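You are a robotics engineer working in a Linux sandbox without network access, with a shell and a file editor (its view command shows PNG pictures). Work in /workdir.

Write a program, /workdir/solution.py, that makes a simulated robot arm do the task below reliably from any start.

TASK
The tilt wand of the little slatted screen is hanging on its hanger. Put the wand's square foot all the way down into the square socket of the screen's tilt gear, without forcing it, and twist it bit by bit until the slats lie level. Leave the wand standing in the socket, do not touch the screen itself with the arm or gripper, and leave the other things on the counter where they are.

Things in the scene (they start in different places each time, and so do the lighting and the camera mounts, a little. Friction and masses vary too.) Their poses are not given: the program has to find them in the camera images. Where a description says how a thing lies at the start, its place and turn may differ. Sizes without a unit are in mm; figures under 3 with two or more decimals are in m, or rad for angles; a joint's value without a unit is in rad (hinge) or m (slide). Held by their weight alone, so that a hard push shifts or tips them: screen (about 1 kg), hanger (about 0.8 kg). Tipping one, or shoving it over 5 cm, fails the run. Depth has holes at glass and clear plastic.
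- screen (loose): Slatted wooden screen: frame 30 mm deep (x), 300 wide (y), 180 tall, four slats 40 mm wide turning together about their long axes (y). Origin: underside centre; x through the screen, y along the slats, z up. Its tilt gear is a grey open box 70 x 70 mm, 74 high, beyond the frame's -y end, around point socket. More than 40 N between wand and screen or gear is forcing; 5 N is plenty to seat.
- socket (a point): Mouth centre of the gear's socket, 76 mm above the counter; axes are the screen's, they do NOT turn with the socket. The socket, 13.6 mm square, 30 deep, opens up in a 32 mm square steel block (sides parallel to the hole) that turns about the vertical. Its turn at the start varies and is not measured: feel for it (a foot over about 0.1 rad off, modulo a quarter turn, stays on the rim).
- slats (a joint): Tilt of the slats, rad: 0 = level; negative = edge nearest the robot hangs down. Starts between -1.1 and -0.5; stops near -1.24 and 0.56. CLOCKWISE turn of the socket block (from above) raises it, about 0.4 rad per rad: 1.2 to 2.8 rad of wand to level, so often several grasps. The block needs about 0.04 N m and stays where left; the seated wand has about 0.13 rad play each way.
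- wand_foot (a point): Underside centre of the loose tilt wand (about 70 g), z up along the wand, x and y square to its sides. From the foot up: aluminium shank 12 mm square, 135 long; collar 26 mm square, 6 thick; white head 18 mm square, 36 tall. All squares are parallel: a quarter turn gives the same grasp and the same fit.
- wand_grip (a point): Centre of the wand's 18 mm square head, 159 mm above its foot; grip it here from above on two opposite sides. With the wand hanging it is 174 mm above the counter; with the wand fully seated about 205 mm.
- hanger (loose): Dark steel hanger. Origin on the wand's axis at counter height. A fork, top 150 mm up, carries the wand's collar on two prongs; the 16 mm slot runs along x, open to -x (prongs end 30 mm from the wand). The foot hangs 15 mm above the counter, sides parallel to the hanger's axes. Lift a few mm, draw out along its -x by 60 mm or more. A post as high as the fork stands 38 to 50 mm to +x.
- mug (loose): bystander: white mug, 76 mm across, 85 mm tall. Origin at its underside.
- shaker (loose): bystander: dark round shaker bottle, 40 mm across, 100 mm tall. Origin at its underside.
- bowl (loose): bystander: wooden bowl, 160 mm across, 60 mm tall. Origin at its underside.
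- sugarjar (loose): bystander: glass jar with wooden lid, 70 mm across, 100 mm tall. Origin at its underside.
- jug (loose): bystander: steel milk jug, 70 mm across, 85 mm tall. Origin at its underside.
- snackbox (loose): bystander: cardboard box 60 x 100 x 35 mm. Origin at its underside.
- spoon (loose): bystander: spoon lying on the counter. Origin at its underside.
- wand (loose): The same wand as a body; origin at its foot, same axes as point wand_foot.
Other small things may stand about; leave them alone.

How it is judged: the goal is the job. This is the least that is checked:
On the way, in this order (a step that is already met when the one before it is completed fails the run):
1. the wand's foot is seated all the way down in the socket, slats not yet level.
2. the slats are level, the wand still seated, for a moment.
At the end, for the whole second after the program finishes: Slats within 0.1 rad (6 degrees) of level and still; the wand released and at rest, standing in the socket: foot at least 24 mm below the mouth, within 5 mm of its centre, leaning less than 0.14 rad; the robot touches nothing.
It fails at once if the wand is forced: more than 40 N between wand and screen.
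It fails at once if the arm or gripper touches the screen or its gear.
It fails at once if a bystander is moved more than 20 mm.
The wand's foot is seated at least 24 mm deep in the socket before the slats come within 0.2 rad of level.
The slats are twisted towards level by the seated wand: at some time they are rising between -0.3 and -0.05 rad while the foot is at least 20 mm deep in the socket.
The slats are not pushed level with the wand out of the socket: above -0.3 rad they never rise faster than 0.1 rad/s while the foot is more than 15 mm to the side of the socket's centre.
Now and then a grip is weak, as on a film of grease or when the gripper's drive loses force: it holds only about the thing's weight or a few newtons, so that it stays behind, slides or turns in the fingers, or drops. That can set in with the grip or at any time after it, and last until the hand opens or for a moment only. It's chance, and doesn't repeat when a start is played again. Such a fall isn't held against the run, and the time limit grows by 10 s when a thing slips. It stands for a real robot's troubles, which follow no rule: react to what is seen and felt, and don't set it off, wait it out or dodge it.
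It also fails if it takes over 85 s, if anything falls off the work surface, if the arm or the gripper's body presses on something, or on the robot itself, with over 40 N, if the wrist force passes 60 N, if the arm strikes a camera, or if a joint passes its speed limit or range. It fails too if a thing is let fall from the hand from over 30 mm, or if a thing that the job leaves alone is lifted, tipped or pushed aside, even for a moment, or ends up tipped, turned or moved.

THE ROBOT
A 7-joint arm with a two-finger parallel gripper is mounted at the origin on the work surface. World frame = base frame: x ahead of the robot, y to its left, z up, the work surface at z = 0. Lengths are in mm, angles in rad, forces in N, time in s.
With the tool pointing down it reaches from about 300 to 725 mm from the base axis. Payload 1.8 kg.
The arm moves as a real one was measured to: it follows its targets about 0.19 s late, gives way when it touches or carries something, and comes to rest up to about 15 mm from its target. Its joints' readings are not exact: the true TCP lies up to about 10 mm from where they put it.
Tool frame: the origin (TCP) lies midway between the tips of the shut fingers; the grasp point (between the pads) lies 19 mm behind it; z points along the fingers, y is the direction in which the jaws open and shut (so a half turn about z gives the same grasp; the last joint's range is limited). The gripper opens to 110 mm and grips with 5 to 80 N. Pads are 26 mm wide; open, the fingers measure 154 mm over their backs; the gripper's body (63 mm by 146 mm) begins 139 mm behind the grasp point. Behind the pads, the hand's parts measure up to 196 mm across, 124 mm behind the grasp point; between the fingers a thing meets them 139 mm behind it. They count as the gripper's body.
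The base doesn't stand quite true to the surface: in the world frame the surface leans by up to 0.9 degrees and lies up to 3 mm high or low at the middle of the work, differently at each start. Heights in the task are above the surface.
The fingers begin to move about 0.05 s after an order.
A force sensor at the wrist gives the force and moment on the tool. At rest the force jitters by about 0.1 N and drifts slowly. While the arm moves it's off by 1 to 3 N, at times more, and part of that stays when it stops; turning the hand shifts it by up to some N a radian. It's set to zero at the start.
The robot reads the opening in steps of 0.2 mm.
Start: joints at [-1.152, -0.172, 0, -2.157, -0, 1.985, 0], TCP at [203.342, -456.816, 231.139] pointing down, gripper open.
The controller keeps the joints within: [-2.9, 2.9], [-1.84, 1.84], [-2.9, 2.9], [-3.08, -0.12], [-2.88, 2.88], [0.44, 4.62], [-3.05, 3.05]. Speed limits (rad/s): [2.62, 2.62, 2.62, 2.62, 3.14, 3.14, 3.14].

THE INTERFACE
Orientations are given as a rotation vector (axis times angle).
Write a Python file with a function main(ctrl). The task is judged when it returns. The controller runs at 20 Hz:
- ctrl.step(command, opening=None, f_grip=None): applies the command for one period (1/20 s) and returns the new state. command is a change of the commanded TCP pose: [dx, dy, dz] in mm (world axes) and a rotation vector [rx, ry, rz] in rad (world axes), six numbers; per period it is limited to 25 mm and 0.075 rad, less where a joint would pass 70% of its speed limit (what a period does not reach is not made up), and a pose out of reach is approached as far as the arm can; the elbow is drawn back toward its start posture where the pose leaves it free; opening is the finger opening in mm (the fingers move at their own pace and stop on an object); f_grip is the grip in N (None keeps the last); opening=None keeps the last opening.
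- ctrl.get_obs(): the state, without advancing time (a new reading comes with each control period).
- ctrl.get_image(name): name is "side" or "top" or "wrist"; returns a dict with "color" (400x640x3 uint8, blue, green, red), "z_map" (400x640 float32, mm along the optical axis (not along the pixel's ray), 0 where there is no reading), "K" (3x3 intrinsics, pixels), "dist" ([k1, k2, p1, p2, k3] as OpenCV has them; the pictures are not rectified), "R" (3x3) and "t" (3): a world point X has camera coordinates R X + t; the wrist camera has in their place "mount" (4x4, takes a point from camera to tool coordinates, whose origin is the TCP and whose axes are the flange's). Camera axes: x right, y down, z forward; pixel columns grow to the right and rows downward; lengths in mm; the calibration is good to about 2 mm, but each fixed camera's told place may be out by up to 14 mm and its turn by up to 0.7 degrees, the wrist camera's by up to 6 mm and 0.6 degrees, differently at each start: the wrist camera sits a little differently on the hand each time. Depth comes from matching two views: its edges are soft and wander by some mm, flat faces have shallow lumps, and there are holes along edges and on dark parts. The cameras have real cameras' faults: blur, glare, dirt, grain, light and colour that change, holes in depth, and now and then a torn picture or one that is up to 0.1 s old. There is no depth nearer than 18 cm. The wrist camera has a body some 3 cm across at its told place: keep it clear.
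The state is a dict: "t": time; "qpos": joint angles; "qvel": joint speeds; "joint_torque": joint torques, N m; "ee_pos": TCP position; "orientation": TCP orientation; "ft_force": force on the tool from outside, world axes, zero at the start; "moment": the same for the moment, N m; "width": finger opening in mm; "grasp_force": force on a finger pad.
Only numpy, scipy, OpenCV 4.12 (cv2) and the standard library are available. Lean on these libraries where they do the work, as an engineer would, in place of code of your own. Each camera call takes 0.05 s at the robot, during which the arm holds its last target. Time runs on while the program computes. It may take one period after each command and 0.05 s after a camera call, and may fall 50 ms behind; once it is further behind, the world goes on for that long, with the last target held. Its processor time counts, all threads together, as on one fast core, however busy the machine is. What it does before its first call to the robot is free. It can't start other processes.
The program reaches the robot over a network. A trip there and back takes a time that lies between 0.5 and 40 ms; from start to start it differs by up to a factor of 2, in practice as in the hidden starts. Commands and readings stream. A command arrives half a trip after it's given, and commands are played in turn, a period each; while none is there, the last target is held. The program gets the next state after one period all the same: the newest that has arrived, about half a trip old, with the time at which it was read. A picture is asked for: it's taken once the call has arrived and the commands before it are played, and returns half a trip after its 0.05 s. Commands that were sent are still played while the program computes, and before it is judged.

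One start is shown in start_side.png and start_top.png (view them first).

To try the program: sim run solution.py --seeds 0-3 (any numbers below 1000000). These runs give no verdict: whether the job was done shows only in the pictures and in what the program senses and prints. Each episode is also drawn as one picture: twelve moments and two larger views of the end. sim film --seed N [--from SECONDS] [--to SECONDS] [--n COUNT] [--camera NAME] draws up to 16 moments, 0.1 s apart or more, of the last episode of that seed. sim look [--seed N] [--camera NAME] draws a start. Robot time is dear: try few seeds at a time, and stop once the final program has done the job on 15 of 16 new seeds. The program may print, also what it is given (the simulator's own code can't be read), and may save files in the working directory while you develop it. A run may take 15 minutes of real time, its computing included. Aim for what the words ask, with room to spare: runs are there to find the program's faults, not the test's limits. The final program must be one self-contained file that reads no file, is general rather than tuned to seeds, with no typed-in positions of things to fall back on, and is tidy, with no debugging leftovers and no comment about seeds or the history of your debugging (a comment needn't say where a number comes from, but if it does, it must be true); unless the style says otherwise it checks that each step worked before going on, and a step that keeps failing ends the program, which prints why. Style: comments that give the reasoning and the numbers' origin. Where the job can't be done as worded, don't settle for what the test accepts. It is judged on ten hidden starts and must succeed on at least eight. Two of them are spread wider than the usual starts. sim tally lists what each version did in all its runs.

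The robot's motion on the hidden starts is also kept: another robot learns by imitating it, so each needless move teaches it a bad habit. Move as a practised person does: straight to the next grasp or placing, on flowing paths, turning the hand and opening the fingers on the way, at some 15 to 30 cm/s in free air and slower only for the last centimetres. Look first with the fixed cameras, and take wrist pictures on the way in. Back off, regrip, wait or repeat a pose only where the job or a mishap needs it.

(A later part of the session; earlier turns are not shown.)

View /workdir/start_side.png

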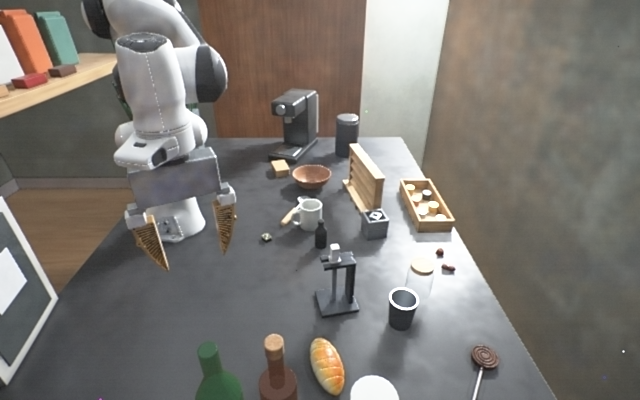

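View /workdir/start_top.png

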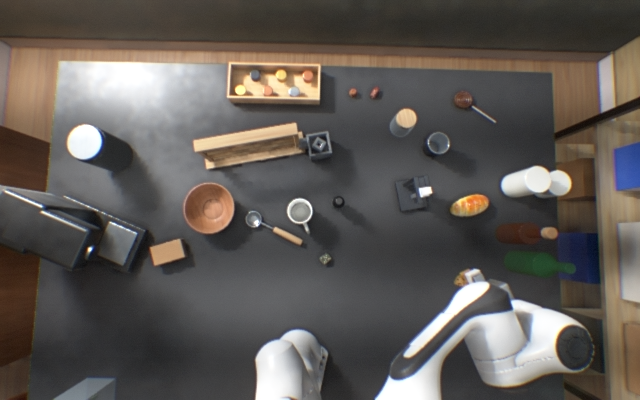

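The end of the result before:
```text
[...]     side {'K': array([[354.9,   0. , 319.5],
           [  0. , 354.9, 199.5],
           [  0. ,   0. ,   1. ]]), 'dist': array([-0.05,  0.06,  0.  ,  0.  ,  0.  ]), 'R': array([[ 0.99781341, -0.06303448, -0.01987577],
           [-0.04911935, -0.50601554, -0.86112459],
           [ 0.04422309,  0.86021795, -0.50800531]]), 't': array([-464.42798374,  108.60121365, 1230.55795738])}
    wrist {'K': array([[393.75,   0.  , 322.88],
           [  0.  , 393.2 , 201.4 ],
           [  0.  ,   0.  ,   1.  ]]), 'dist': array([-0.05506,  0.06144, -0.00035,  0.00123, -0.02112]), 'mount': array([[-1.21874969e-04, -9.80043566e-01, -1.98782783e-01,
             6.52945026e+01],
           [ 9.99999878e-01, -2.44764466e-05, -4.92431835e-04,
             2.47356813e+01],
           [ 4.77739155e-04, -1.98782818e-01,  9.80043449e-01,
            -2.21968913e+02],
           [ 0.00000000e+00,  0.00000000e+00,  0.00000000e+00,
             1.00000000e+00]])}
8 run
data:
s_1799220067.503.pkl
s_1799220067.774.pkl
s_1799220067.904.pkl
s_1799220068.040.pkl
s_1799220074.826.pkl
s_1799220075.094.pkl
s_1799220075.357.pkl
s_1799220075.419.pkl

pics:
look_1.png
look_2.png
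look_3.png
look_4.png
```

```bash
cd /workdir; cat > v1.py <<'E'
import pickle,glob,cv2,numpy as np
fs=sorted(glob.glob('data/s_*.pkl'))
ds=[pickle.load(open(f,'rb')) for f in fs]
for n in('top','side'):
    im=[d[n]['color'] for d in ds]
    cv2.imwrite(f'm_{n}.png',np.vstack([np.hstack(im[i:i+2]) for i in range(0,8,2)]))
def cloud(f):
    h,w=f['z_map'].shape
    u,v=np.meshgrid(np.arange(w),np.arange(h))
    p=cv2.undistortPoints(np.stack([u,v],-1).reshape(-1,1,2).astype(np.float32),f['K'],f['dist']).reshape(h,w,2)
    z=f['z_map']
    P=np.dstack([p*z[...,None],z])
    return (P-f['t'])@f['R']
for n in('top','side'):
  im=[]
  for d in ds:
    P=cloud(d[n]); c=cv2.applyColorMap(np.clip((P[...,2]+20)/240*255,0,255).astype(np.uint8),cv2.COLORMAP_TURBO); c[d[n]['z_map']==0]=0
    im.append(c)
  cv2.imwrite(f'z_{n}.png',np.vstack([np.hstack(im[i:i+2]) for i in range(0,8,2)]))
cv2.imwrite('w.png',ds[0]['wrist']['color'])
E
python3 v1.py
```

View /workdir/m_top.png

View /workdir/z_top.png

View /workdir/m_side.png

View /workdir/z_side.png

View /workdir/w.png

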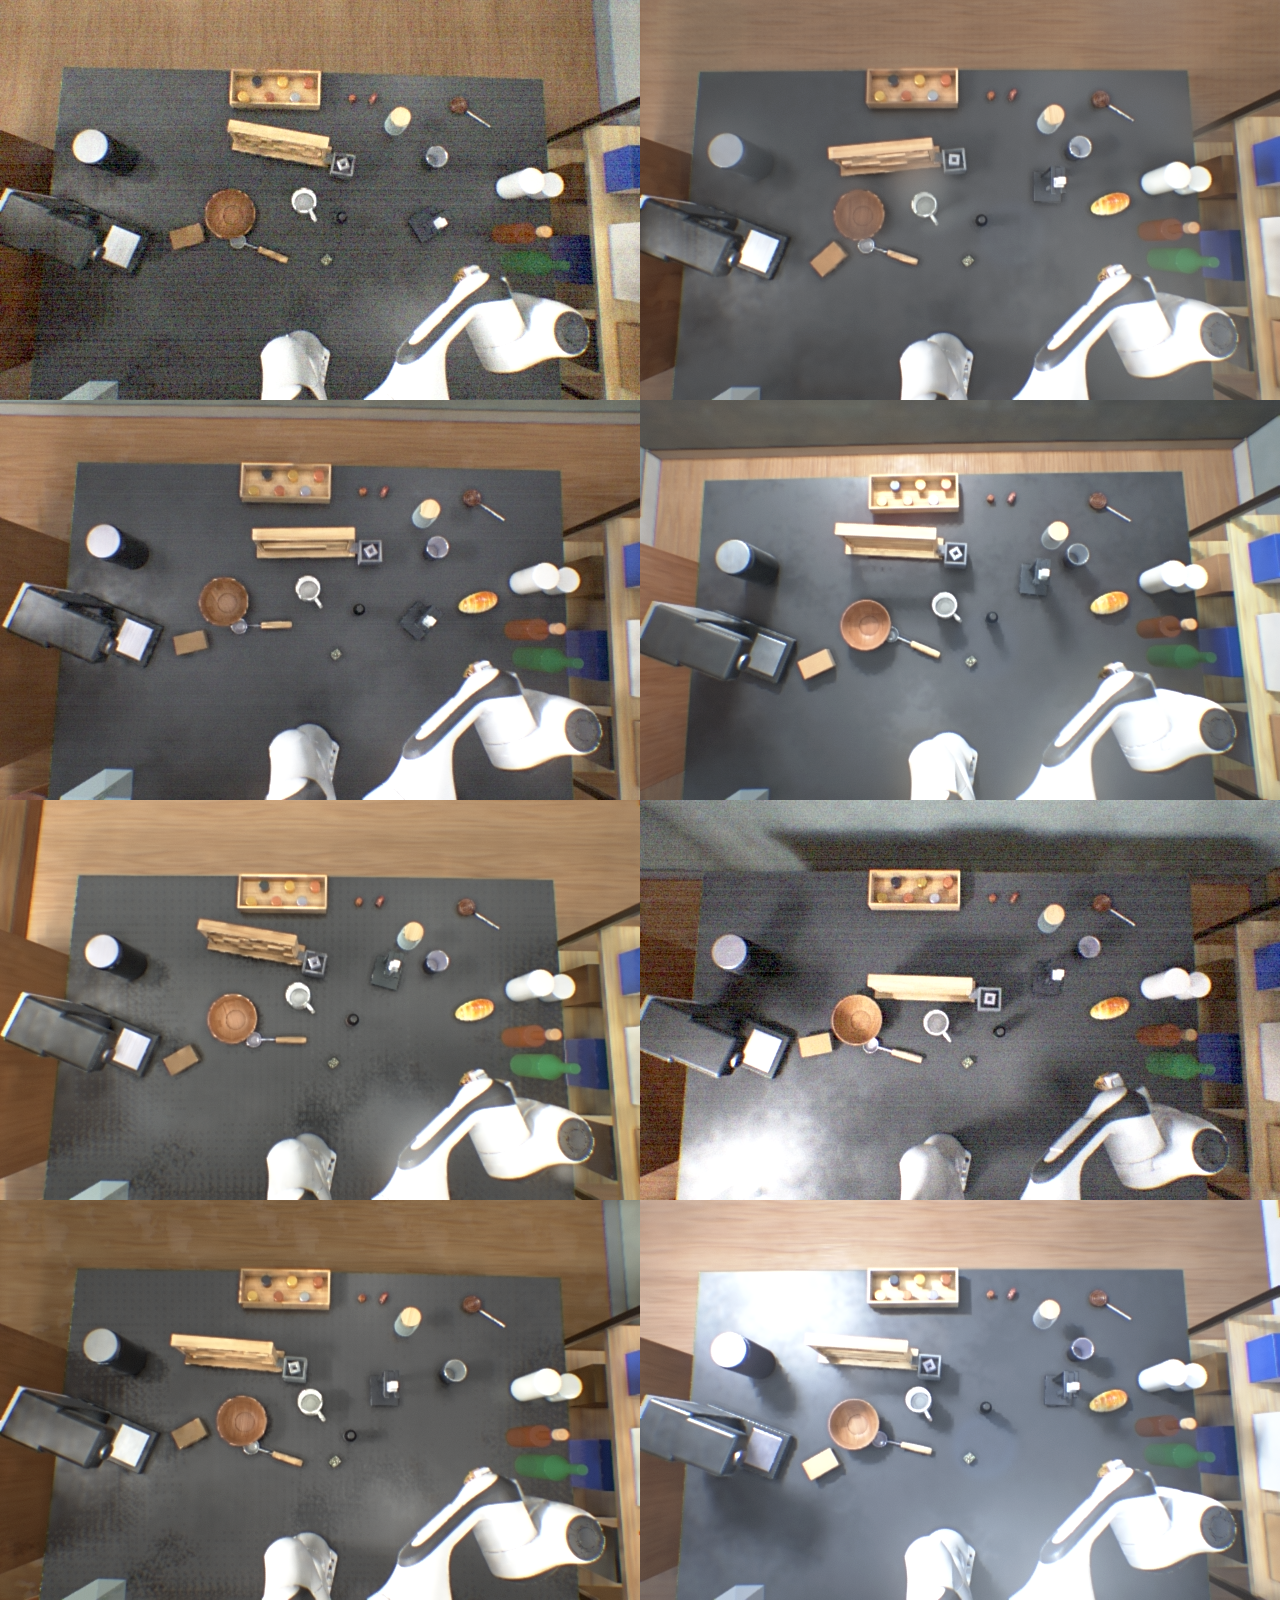

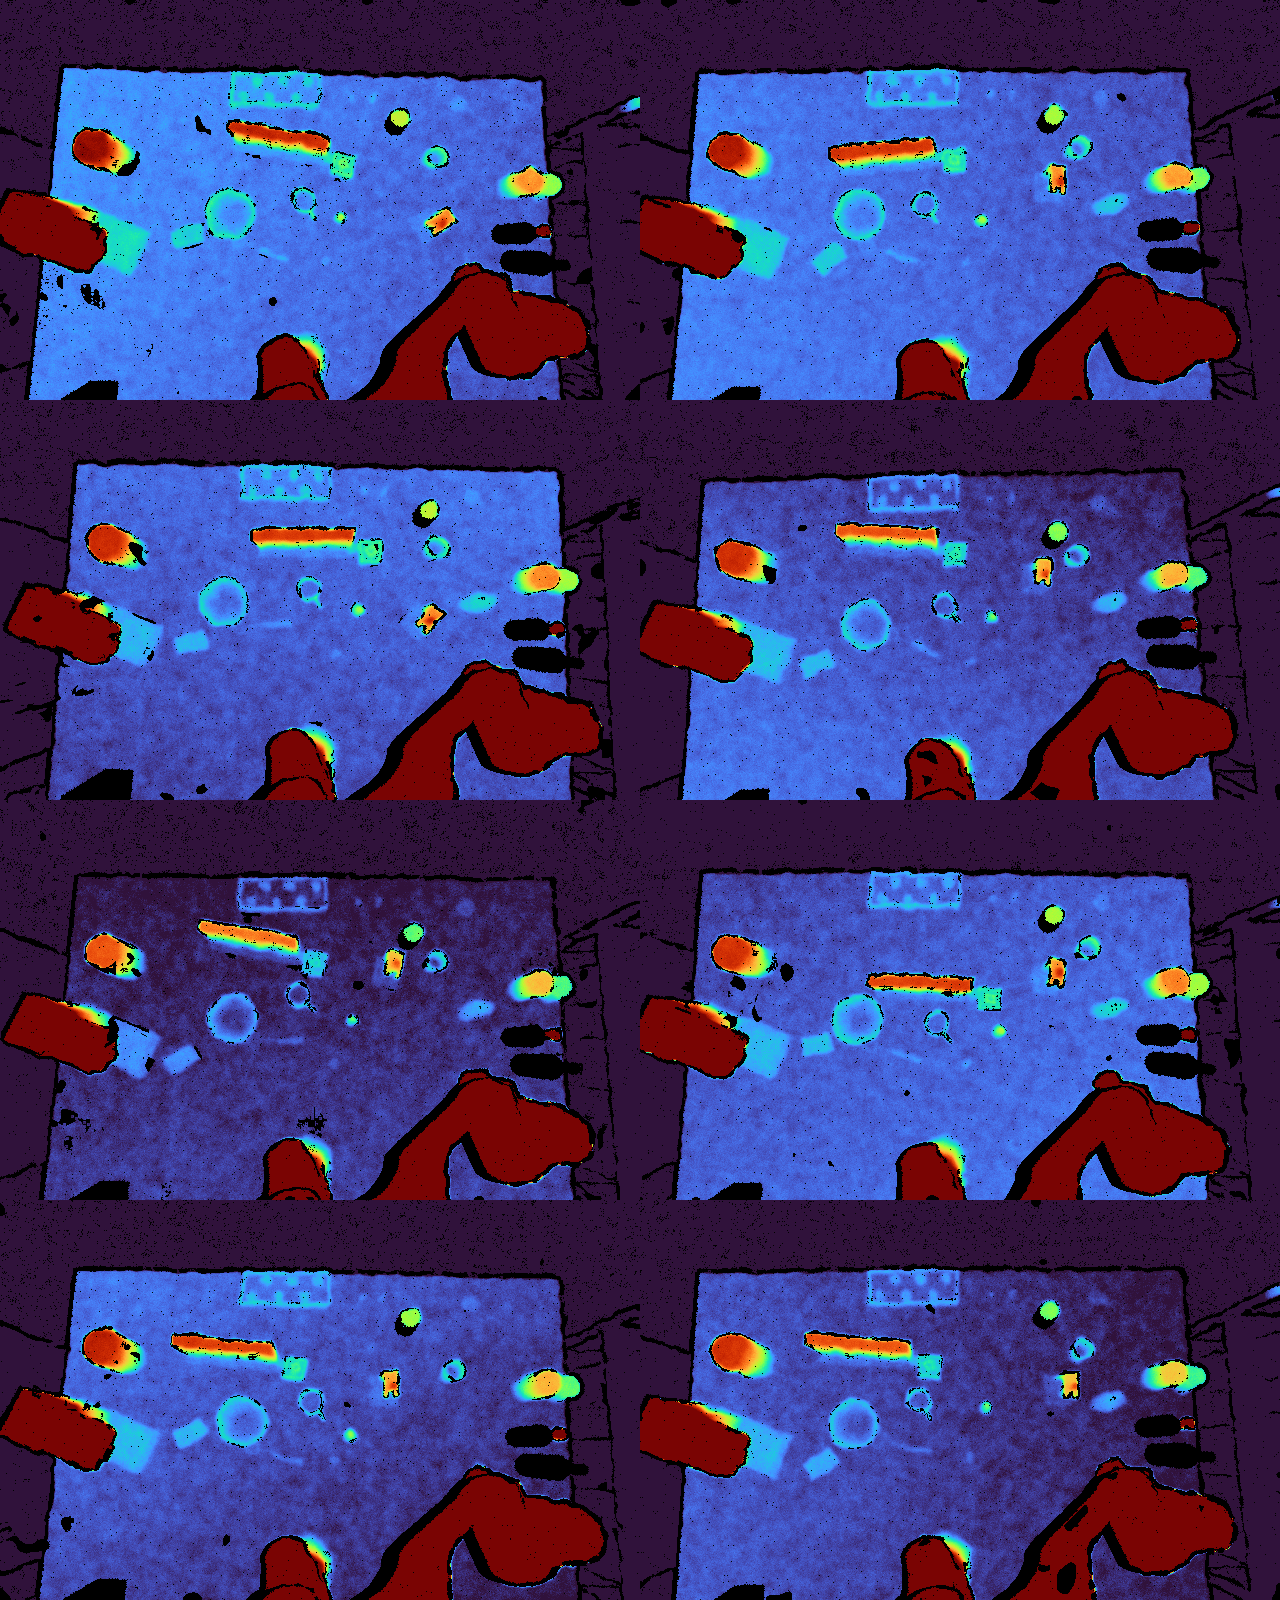

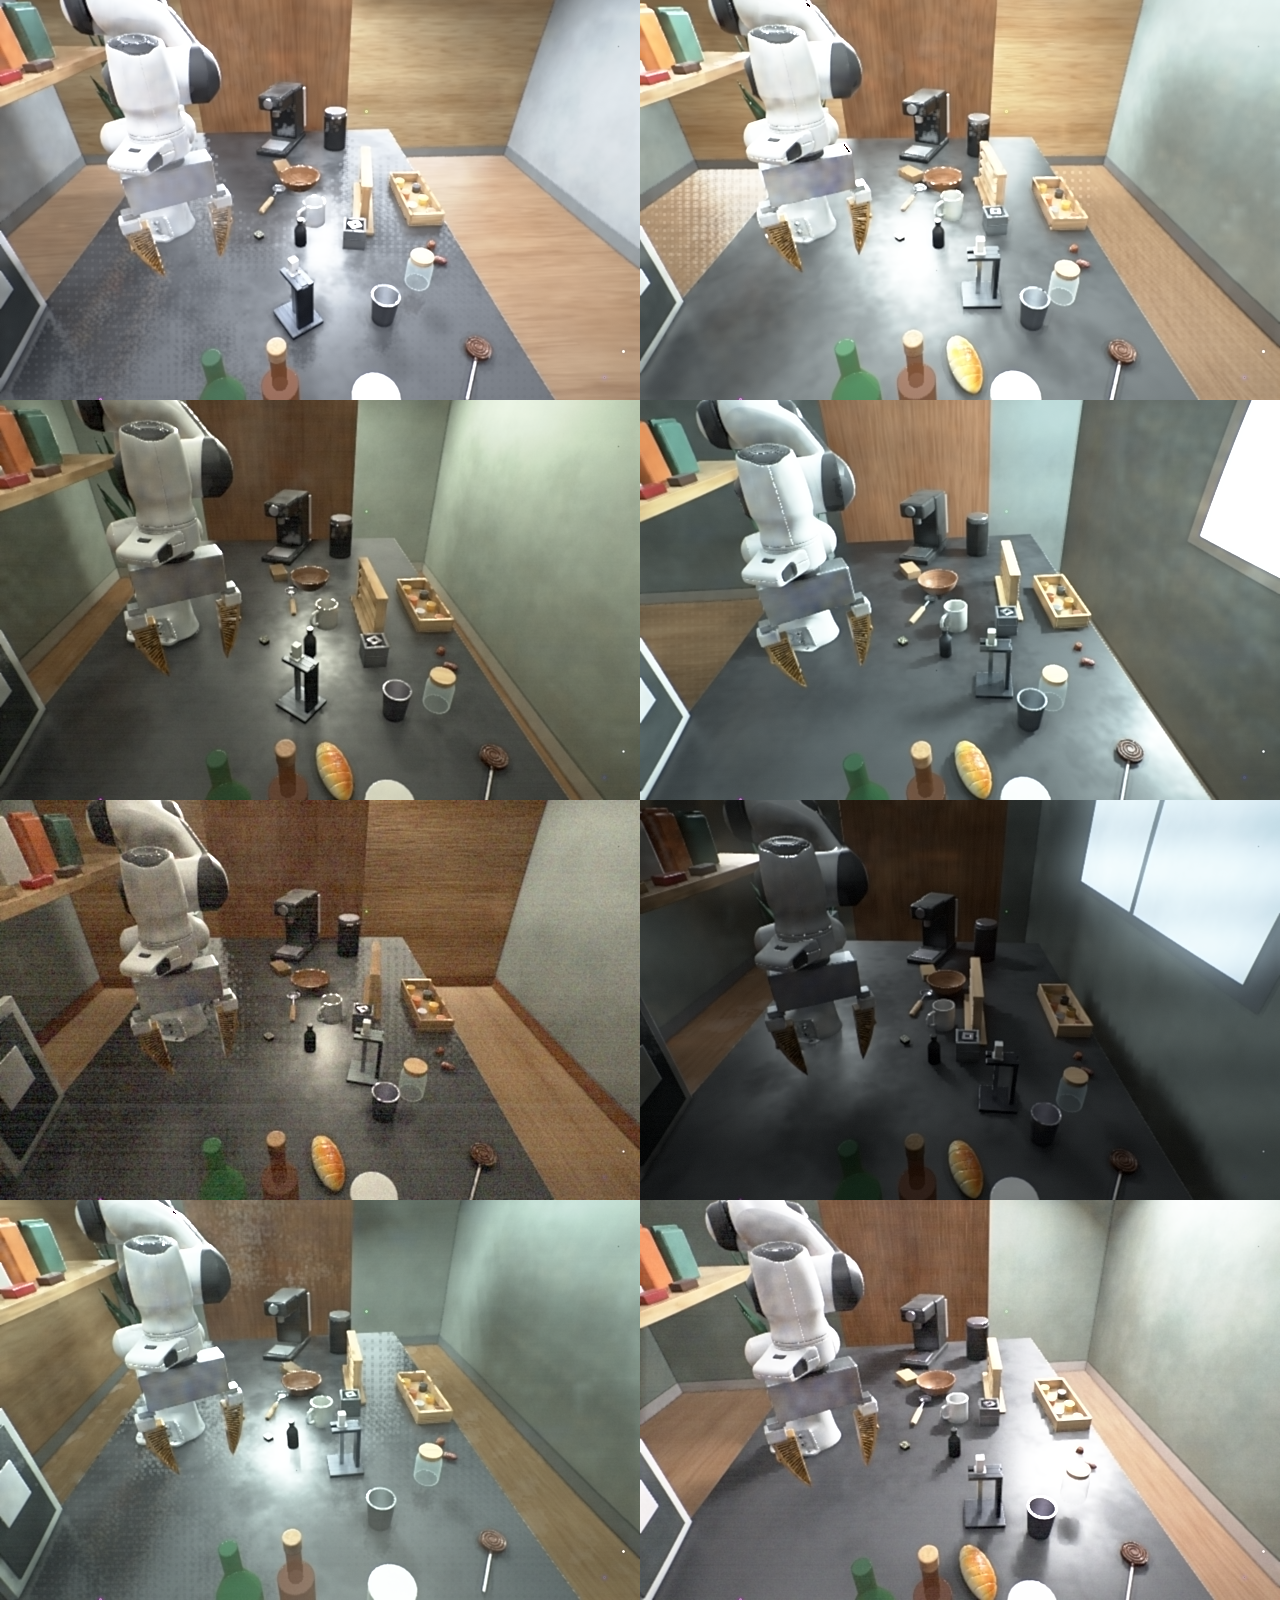

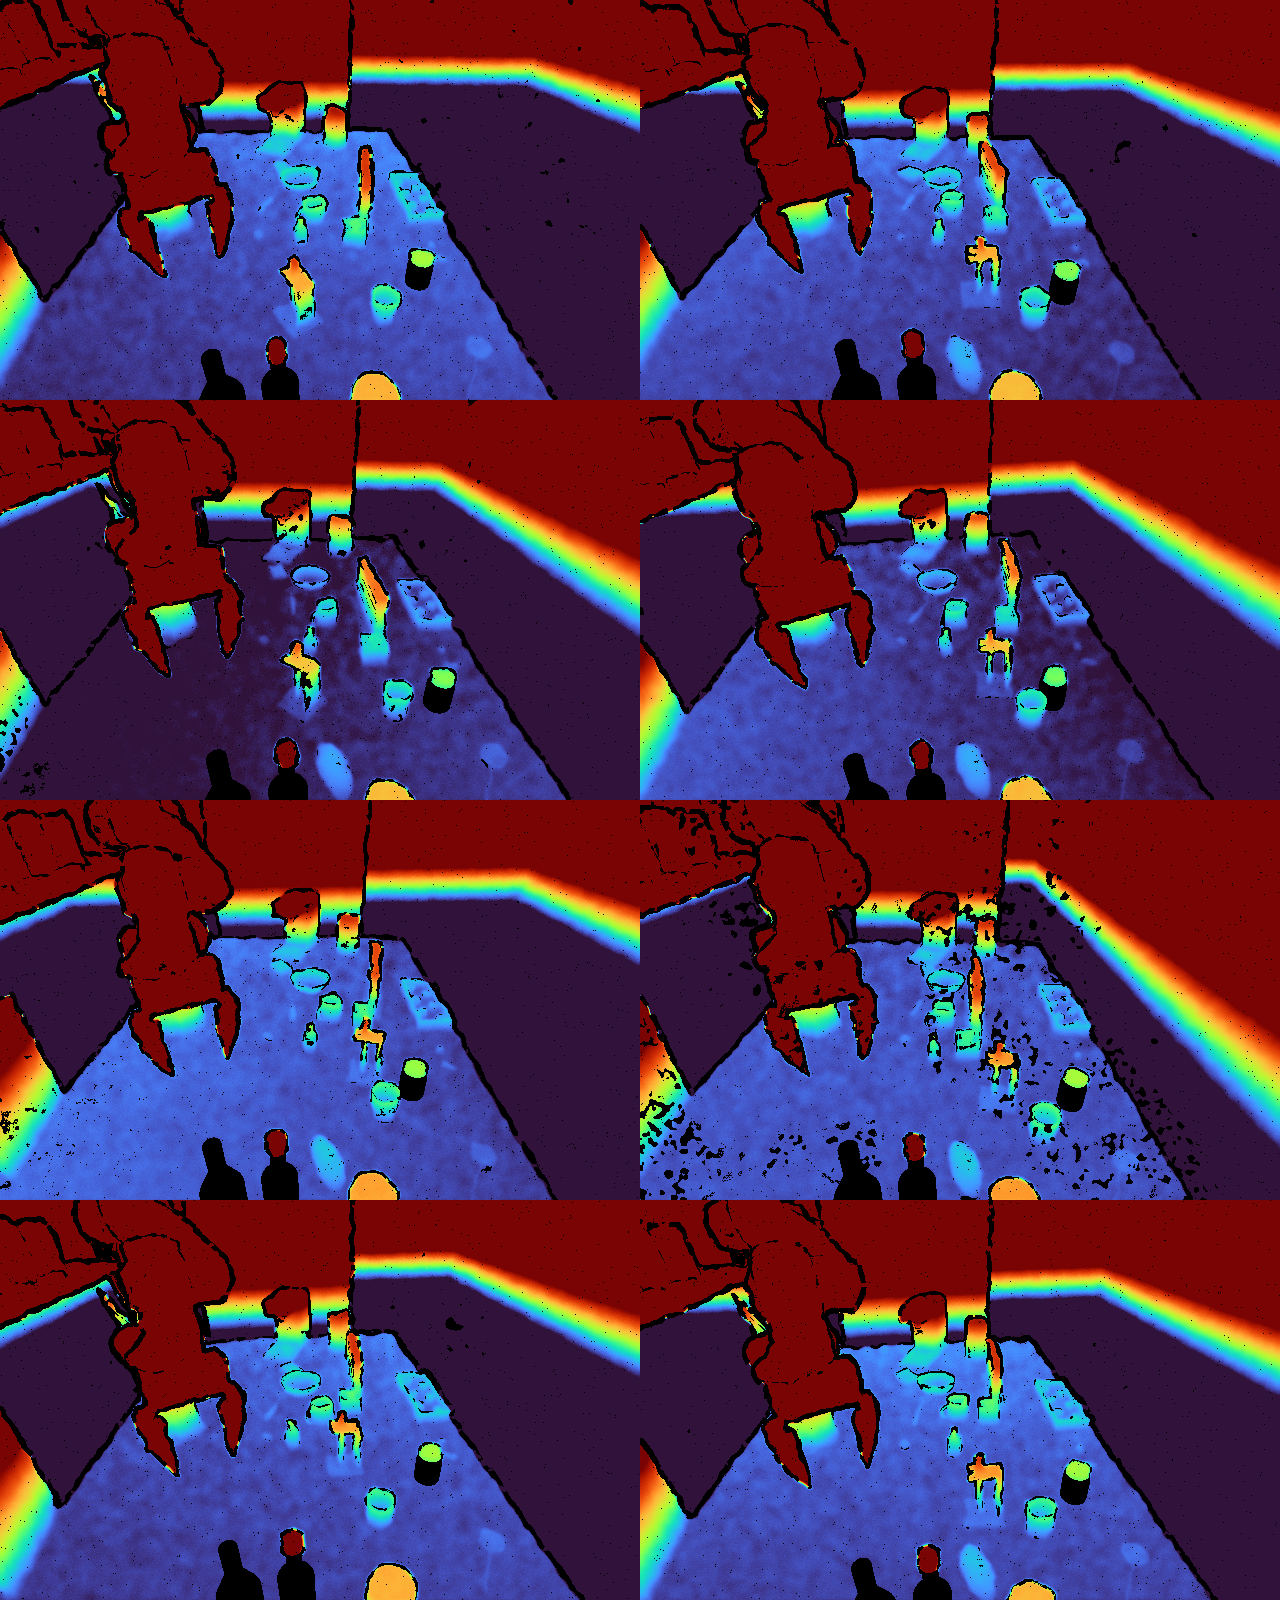

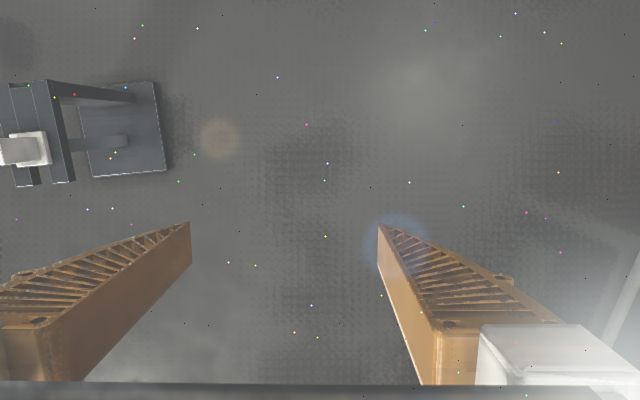

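```bash
cd /workdir; cat > lib0.py <<'E'
import numpy as np, cv2
from scipy.spatial.transform import Rotation as Rot
_rays={}
def rays(f):
    key=f['K'].tobytes()
    if key not in _rays:
        h,w=f['z_map'].shape
        u,v=np.meshgrid(np.arange(w),np.arange(h))
        p=cv2.undistortPoints(np.stack([u,v],-1).reshape(-1,1,2).astype(np.float32),f['K'],f['dist']).reshape(h,w,2)
        _rays[key]=np.dstack([p,np.ones((h,w),np.float32)])
    return _rays[key]
def cloud(f):
    return (rays(f)*f['z_map'][...,None]-f['t'])@f['R']
def plane(P,ok):
    Q=P[::4,::4][ok[::4,::4]]
    Q=Q[(np.abs(Q[:,2])<45)&(np.hypot(Q[:,0],Q[:,1])<850)]
    A=np.c_[Q[:,:2],np.ones(len(Q))]; c=np.array([0,0,np.median(Q[:,2])])
    for tol in(20,10,6,4):
        k=np.abs(A@c-Q[:,2])<tol
        c=np.linalg.lstsq(A[k],Q[k,2],rcond=None)[0]
    return c
def coarse(f,verbose=False):
    P=cloud(f); ok=f['z_map']>0
    c=plane(P,ok); H=P[...,2]-(P[...,0]*c[0]+P[...,1]*c[1]+c[2])
    m=(ok&(H>130)&(H<215)).astype(np.uint8)
    m=cv2.morphologyEx(m,cv2.MORPH_CLOSE,np.ones((3,3),np.uint8))
    n,lab=cv2.connectedComponents(m)
    out={}
    for i in range(1,n):
        k=(lab==i)&ok&(H>130)&(H<215)
        if k.sum()<60: continue
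        Q=P[k]; h=H[k]
        (cx,cy),(a,b),ang=cv2.minAreaRect(Q[:,:2].astype(np.float32))
        if b>a:a,b,ang=b,a,ang+90
        if verbose: print('  ',k.sum(),np.round([cx,cy,a,b,ang,np.median(h),np.percentile(h,98)]))
        if 270<a<340 and b<70:
            t=Q[h>165]; (cx,cy),(a,b),ang=cv2.minAreaRect(t[:,:2].astype(np.float32))
            if b>a:a,b,ang=b,a,ang+90
            yaw=np.radians(ang%180-90); out['screen']=(cx,cy,yaw)
            ex=np.array([np.cos(yaw),np.sin(yaw)]);ey=np.array([-ex[1],ex[0]])
            d=P[...,:2]-[cx,cy]; X=d@ex;Y=d@ey
            g=ok&(H>50)&(H<90)&(np.abs(X)<60)&(Y<-160)&(Y>-260)
            out['gear']=P[g][:,:2].mean(0); out['gl']=(np.percentile(X[g],[1,50,99]),np.percentile(Y[g],[1,50,99]))
        elif 60<a<105 and 30<b<65 and 165<np.percentile(h,98)<200 and np.median(h)<165:
            head=Q[h>np.percentile(h,88)][:,:2].mean(0)
            ax=np.array([np.cos(np.radians(ang)),np.sin(np.radians(ang))])
            if ax@(np.array([cx,cy])-head)<0: ax=-ax
            out['hanger']=(*head,np.arctan2(ax[1],ax[0]),ax@(np.array([cx,cy])-head))
    return out,c
if __name__=='__main__':
    import pickle,glob
    np.set_printoptions(suppress=True,precision=3)
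    for f in sorted(glob.glob('data/s_*.pkl')):
        d=pickle.load(open(f,'rb'))
        for n in('top','top2'):
            o,c=coarse(d[n],n=='top'); print(c,{k:np.round(v,2).tolist() for k,v in o.items()})
E
python3 lib0.py
```

```text
   1221 [687.  78. 305.  50.  80. 175. 185.]
   1295 [633. 624. 130. 114.  37. 186. 195.]
   507 [ 561. -696.   87.   74.   59.  146.  154.]
   233 [449. 676. 167.  17.  59. 168. 214.]
   282 [ 431. -417.   75.   42.  126.  150.  185.]
   111 [ 51. -30.  78.  11.  42. 171. 214.]
[ 0.007  0.013 11.007] {'screen': [680.74, 76.32, -0.17], 'gear': [617.02, -122.68], 'gl': [[-59.01, -30.29, 3.14], [-242.02, -206.0, -173.66]], 'hanger': [423.61, -404.76, -0.95, 14.45]}
[ 0.007  0.013 10.896] {'screen': [679.53, 77.91, -0.15], 'gear': [619.32, -123.89], 'gl': [[-59.68, -29.18, 3.6], [-240.25, -208.47, -176.07]], 'hanger': [424.35, -406.52, -1.01, 11.64]}
   1302 [637. 625. 131. 110.  91. 186. 193.]
   1365 [640. 174. 302.  48.  95. 175. 183.]
   524 [ 553. -703.   91.   65.   94.  147.  154.]
   253 [ 547. -345.   76.   39.  179.  150.  188.]
   289 [455. 690. 187.  19.  61. 175. 213.]
   158 [ 56. -21.  99.  21.  38. 179. 215.]
[-0.003  0.011 10.842] {'screen': [634.67, 172.76, 0.09], 'gear': [625.97, -33.45], 'gl': [[-58.84, -25.27, 7.53], [-240.31, -204.56, -168.71]], 'hanger': [530.9, -340.02, -0.03, 16.12]}
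[-0.003  0.011 10.785] {'screen': [636.06, 172.41, 0.07], 'gear': [625.85, -34.95], 'gl': [[-58.91, -23.29, 8.75], [-239.85, -206.71, -171.61]], 'hanger': [531.89, -340.64, -0.01, 15.46]}
   1219 [618. 611. 122. 114.  72. 186. 193.]
   1213 [656.  21. 305.  43.  91. 175. 184.]
   564 [ 549. -709.   89.   71.   92.  147.  154.]
   95 [450. 698.  95.   5.  67. 177. 213.]
   248 [ 416. -363.   73.   41.  138.  150.  191.]
   121 [ 32. -49.  74.  15.  37. 166. 212.]
[ 0.013 -0.004  0.298] {'screen': [651.43, 21.15, 0.01], 'gear': [632.13, -191.35], 'gl': [[-57.74, -21.74, 15.07], [-249.12, -212.68, -172.71]], 'hanger': [407.0, -349.34, -0.73, 15.59]}
[ 0.012 -0.003  0.592] {'screen': [650.7, 21.74, 0.01], 'gear': [633.41, -193.3], 'gl': [[-56.15, -19.35, 15.22], [-246.65, -216.46, -176.01]], 'hanger': [405.59, -348.1, -0.67, 16.14]}
   1155 [687. 195. 309.  46.  86. 174. 183.]
   1231 [611. 644. 133. 102.  74. 186. 194.]
   259 [ 558. -285.   69.   41.  172.  151.  190.]
   509 [ 542. -680.   85.   68.  103.  150.  158.]
   258 [438. 710. 173.  17.  65. 172. 214.]
   109 [ 28. -19.  70.  15.  36. 171. 213.]
[-0.015  0.01   6.165] {'screen': [681.48, 188.76, -0.06], 'gear': [640.98, -16.33], 'gl': [[-58.47, -26.93, 3.21], [-239.72, -207.64, -173.88]], 'hanger': [542.97, -278.07, -0.14, 15.94]}
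[-0.015  0.01   6.063] {'screen': [682.27, 189.04, -0.08], 'gear': [639.98, -16.32], 'gl': [[-59.78, -26.28, 4.0], [-243.34, -208.74, -172.06]], 'hanger': [543.87, -275.76, -0.05, 14.78]}
   1143 [686. 194. 313.  48.  81. 175. 184.]
   1107 [627. 633. 146.  99.  60. 188. 195.]
   262 [ 598. -258.   74.   43.  171.  153.  187.]
   522 [ 536. -699.   90.   68.   92.  150.  156.]
   243 [433. 678. 176.  17.  60. 174. 213.]
   97 [ 31. -24.  61.  10.  46. 169. 211.]
[-0.012 -0.002 -6.942] {'screen': [679.73, 190.03, -0.17], 'gear': [618.56, -11.53], 'gl': [[-59.73, -25.17, 7.34], [-244.52, -209.82, -172.13]], 'hanger': [586.69, -255.98, -0.15, 11.92]}
[-0.013 -0.002 -6.642] {'screen': [681.56, 189.16, -0.17], 'gear': [620.27, -11.14], 'gl': [[-58.8, -26.99, 4.0], [-241.7, -208.46, -172.65]], 'hanger': [587.53, -254.19, -0.21, 11.9]}
   1254 [616. 620. 122. 107.  84. 187. 195.]
   248 [ 575. -347.   73.   38.  175.  150.  189.]
   567 [ 553. -702.   87.   74.   93.  148.  154.]
   1140 [537.  61. 303.  44.  88. 176. 184.]
   282 [427. 671. 156.  17.  60. 172. 213.]
   167 [ 33. -36.  90.  16.  42. 169. 213.]
[-0.009 -0.007 10.354] {'hanger': [566.18, -341.74, -0.09, 9.2], 'screen': [532.83, 61.29, -0.04], 'gear': [501.23, -150.54], 'gl': [[-54.09, -23.02, 8.33], [-246.87, -213.07, -177.57]]}
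[-0.009 -0.006 10.289] {'hanger': [567.76, -344.57, -0.03, 8.67], 'screen': [534.27, 58.46, -0.05], 'gear': [499.87, -151.83], 'gl': [[-57.76, -25.13, 8.16], [-245.05, -212.43, -175.51]]}
   1256 [618. 626. 124. 116.  88. 187. 196.]
   1169 [635. 269. 320.  43.  86. 177. 185.]
   532 [ 551. -708.   79.   74.   88.  149.  155.]
   232 [ 536. -241.   67.   38.    3.  151.  191.]
   216 [436. 691. 177.  17.  65. 170. 213.]
   118 [ 32. -42.  85.  16.  41. 174. 213.]
[ 0.016  0.011 -7.937] {'screen': [630.99, 260.21, -0.06], 'gear': [590.46, 52.75], 'gl': [[-58.92, -26.83, 3.12], [-241.36, -210.76, -173.68]], 'hanger': [519.49, -240.34, 0.05, 15.98]}
[ 0.016  0.011 -7.866] {'screen': [628.91, 263.27, -0.06], 'gear': [591.07, 54.27], 'gl': [[-59.55, -25.42, 9.41], [-243.51, -211.21, -175.83]], 'hanger': [518.35, -238.16, 0.1, 15.92]}
   1311 [630. 622. 125. 118.  23. 186. 195.]
   1272 [646. 254. 313.  45.  86. 176. 184.]
   493 [ 543. -706.   85.   69.  107.  149.  155.]
   244 [ 512. -385.   67.   42.    1.  150.  189.]
   244 [444. 684. 185.  16.  63. 173. 214.]
   110 [ 37. -31.  69.   8.  45. 167. 211.]
[-0.001  0.013 -6.355] {'screen': [642.79, 251.11, -0.11], 'gear': [595.23, 43.83], 'gl': [[-59.61, -24.34, 7.8], [-245.57, -211.44, -174.37]], 'hanger': [501.71, -381.45, 0.01, 9.87]}
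[-0.001  0.013 -6.487] {'screen': [642.46, 248.01, -0.11], 'gear': [594.35, 46.03], 'gl': [[-59.3, -25.63, 7.68], [-242.58, -206.54, -168.42]], 'hanger': [502.05, -383.65, -0.08, 10.43]}
```

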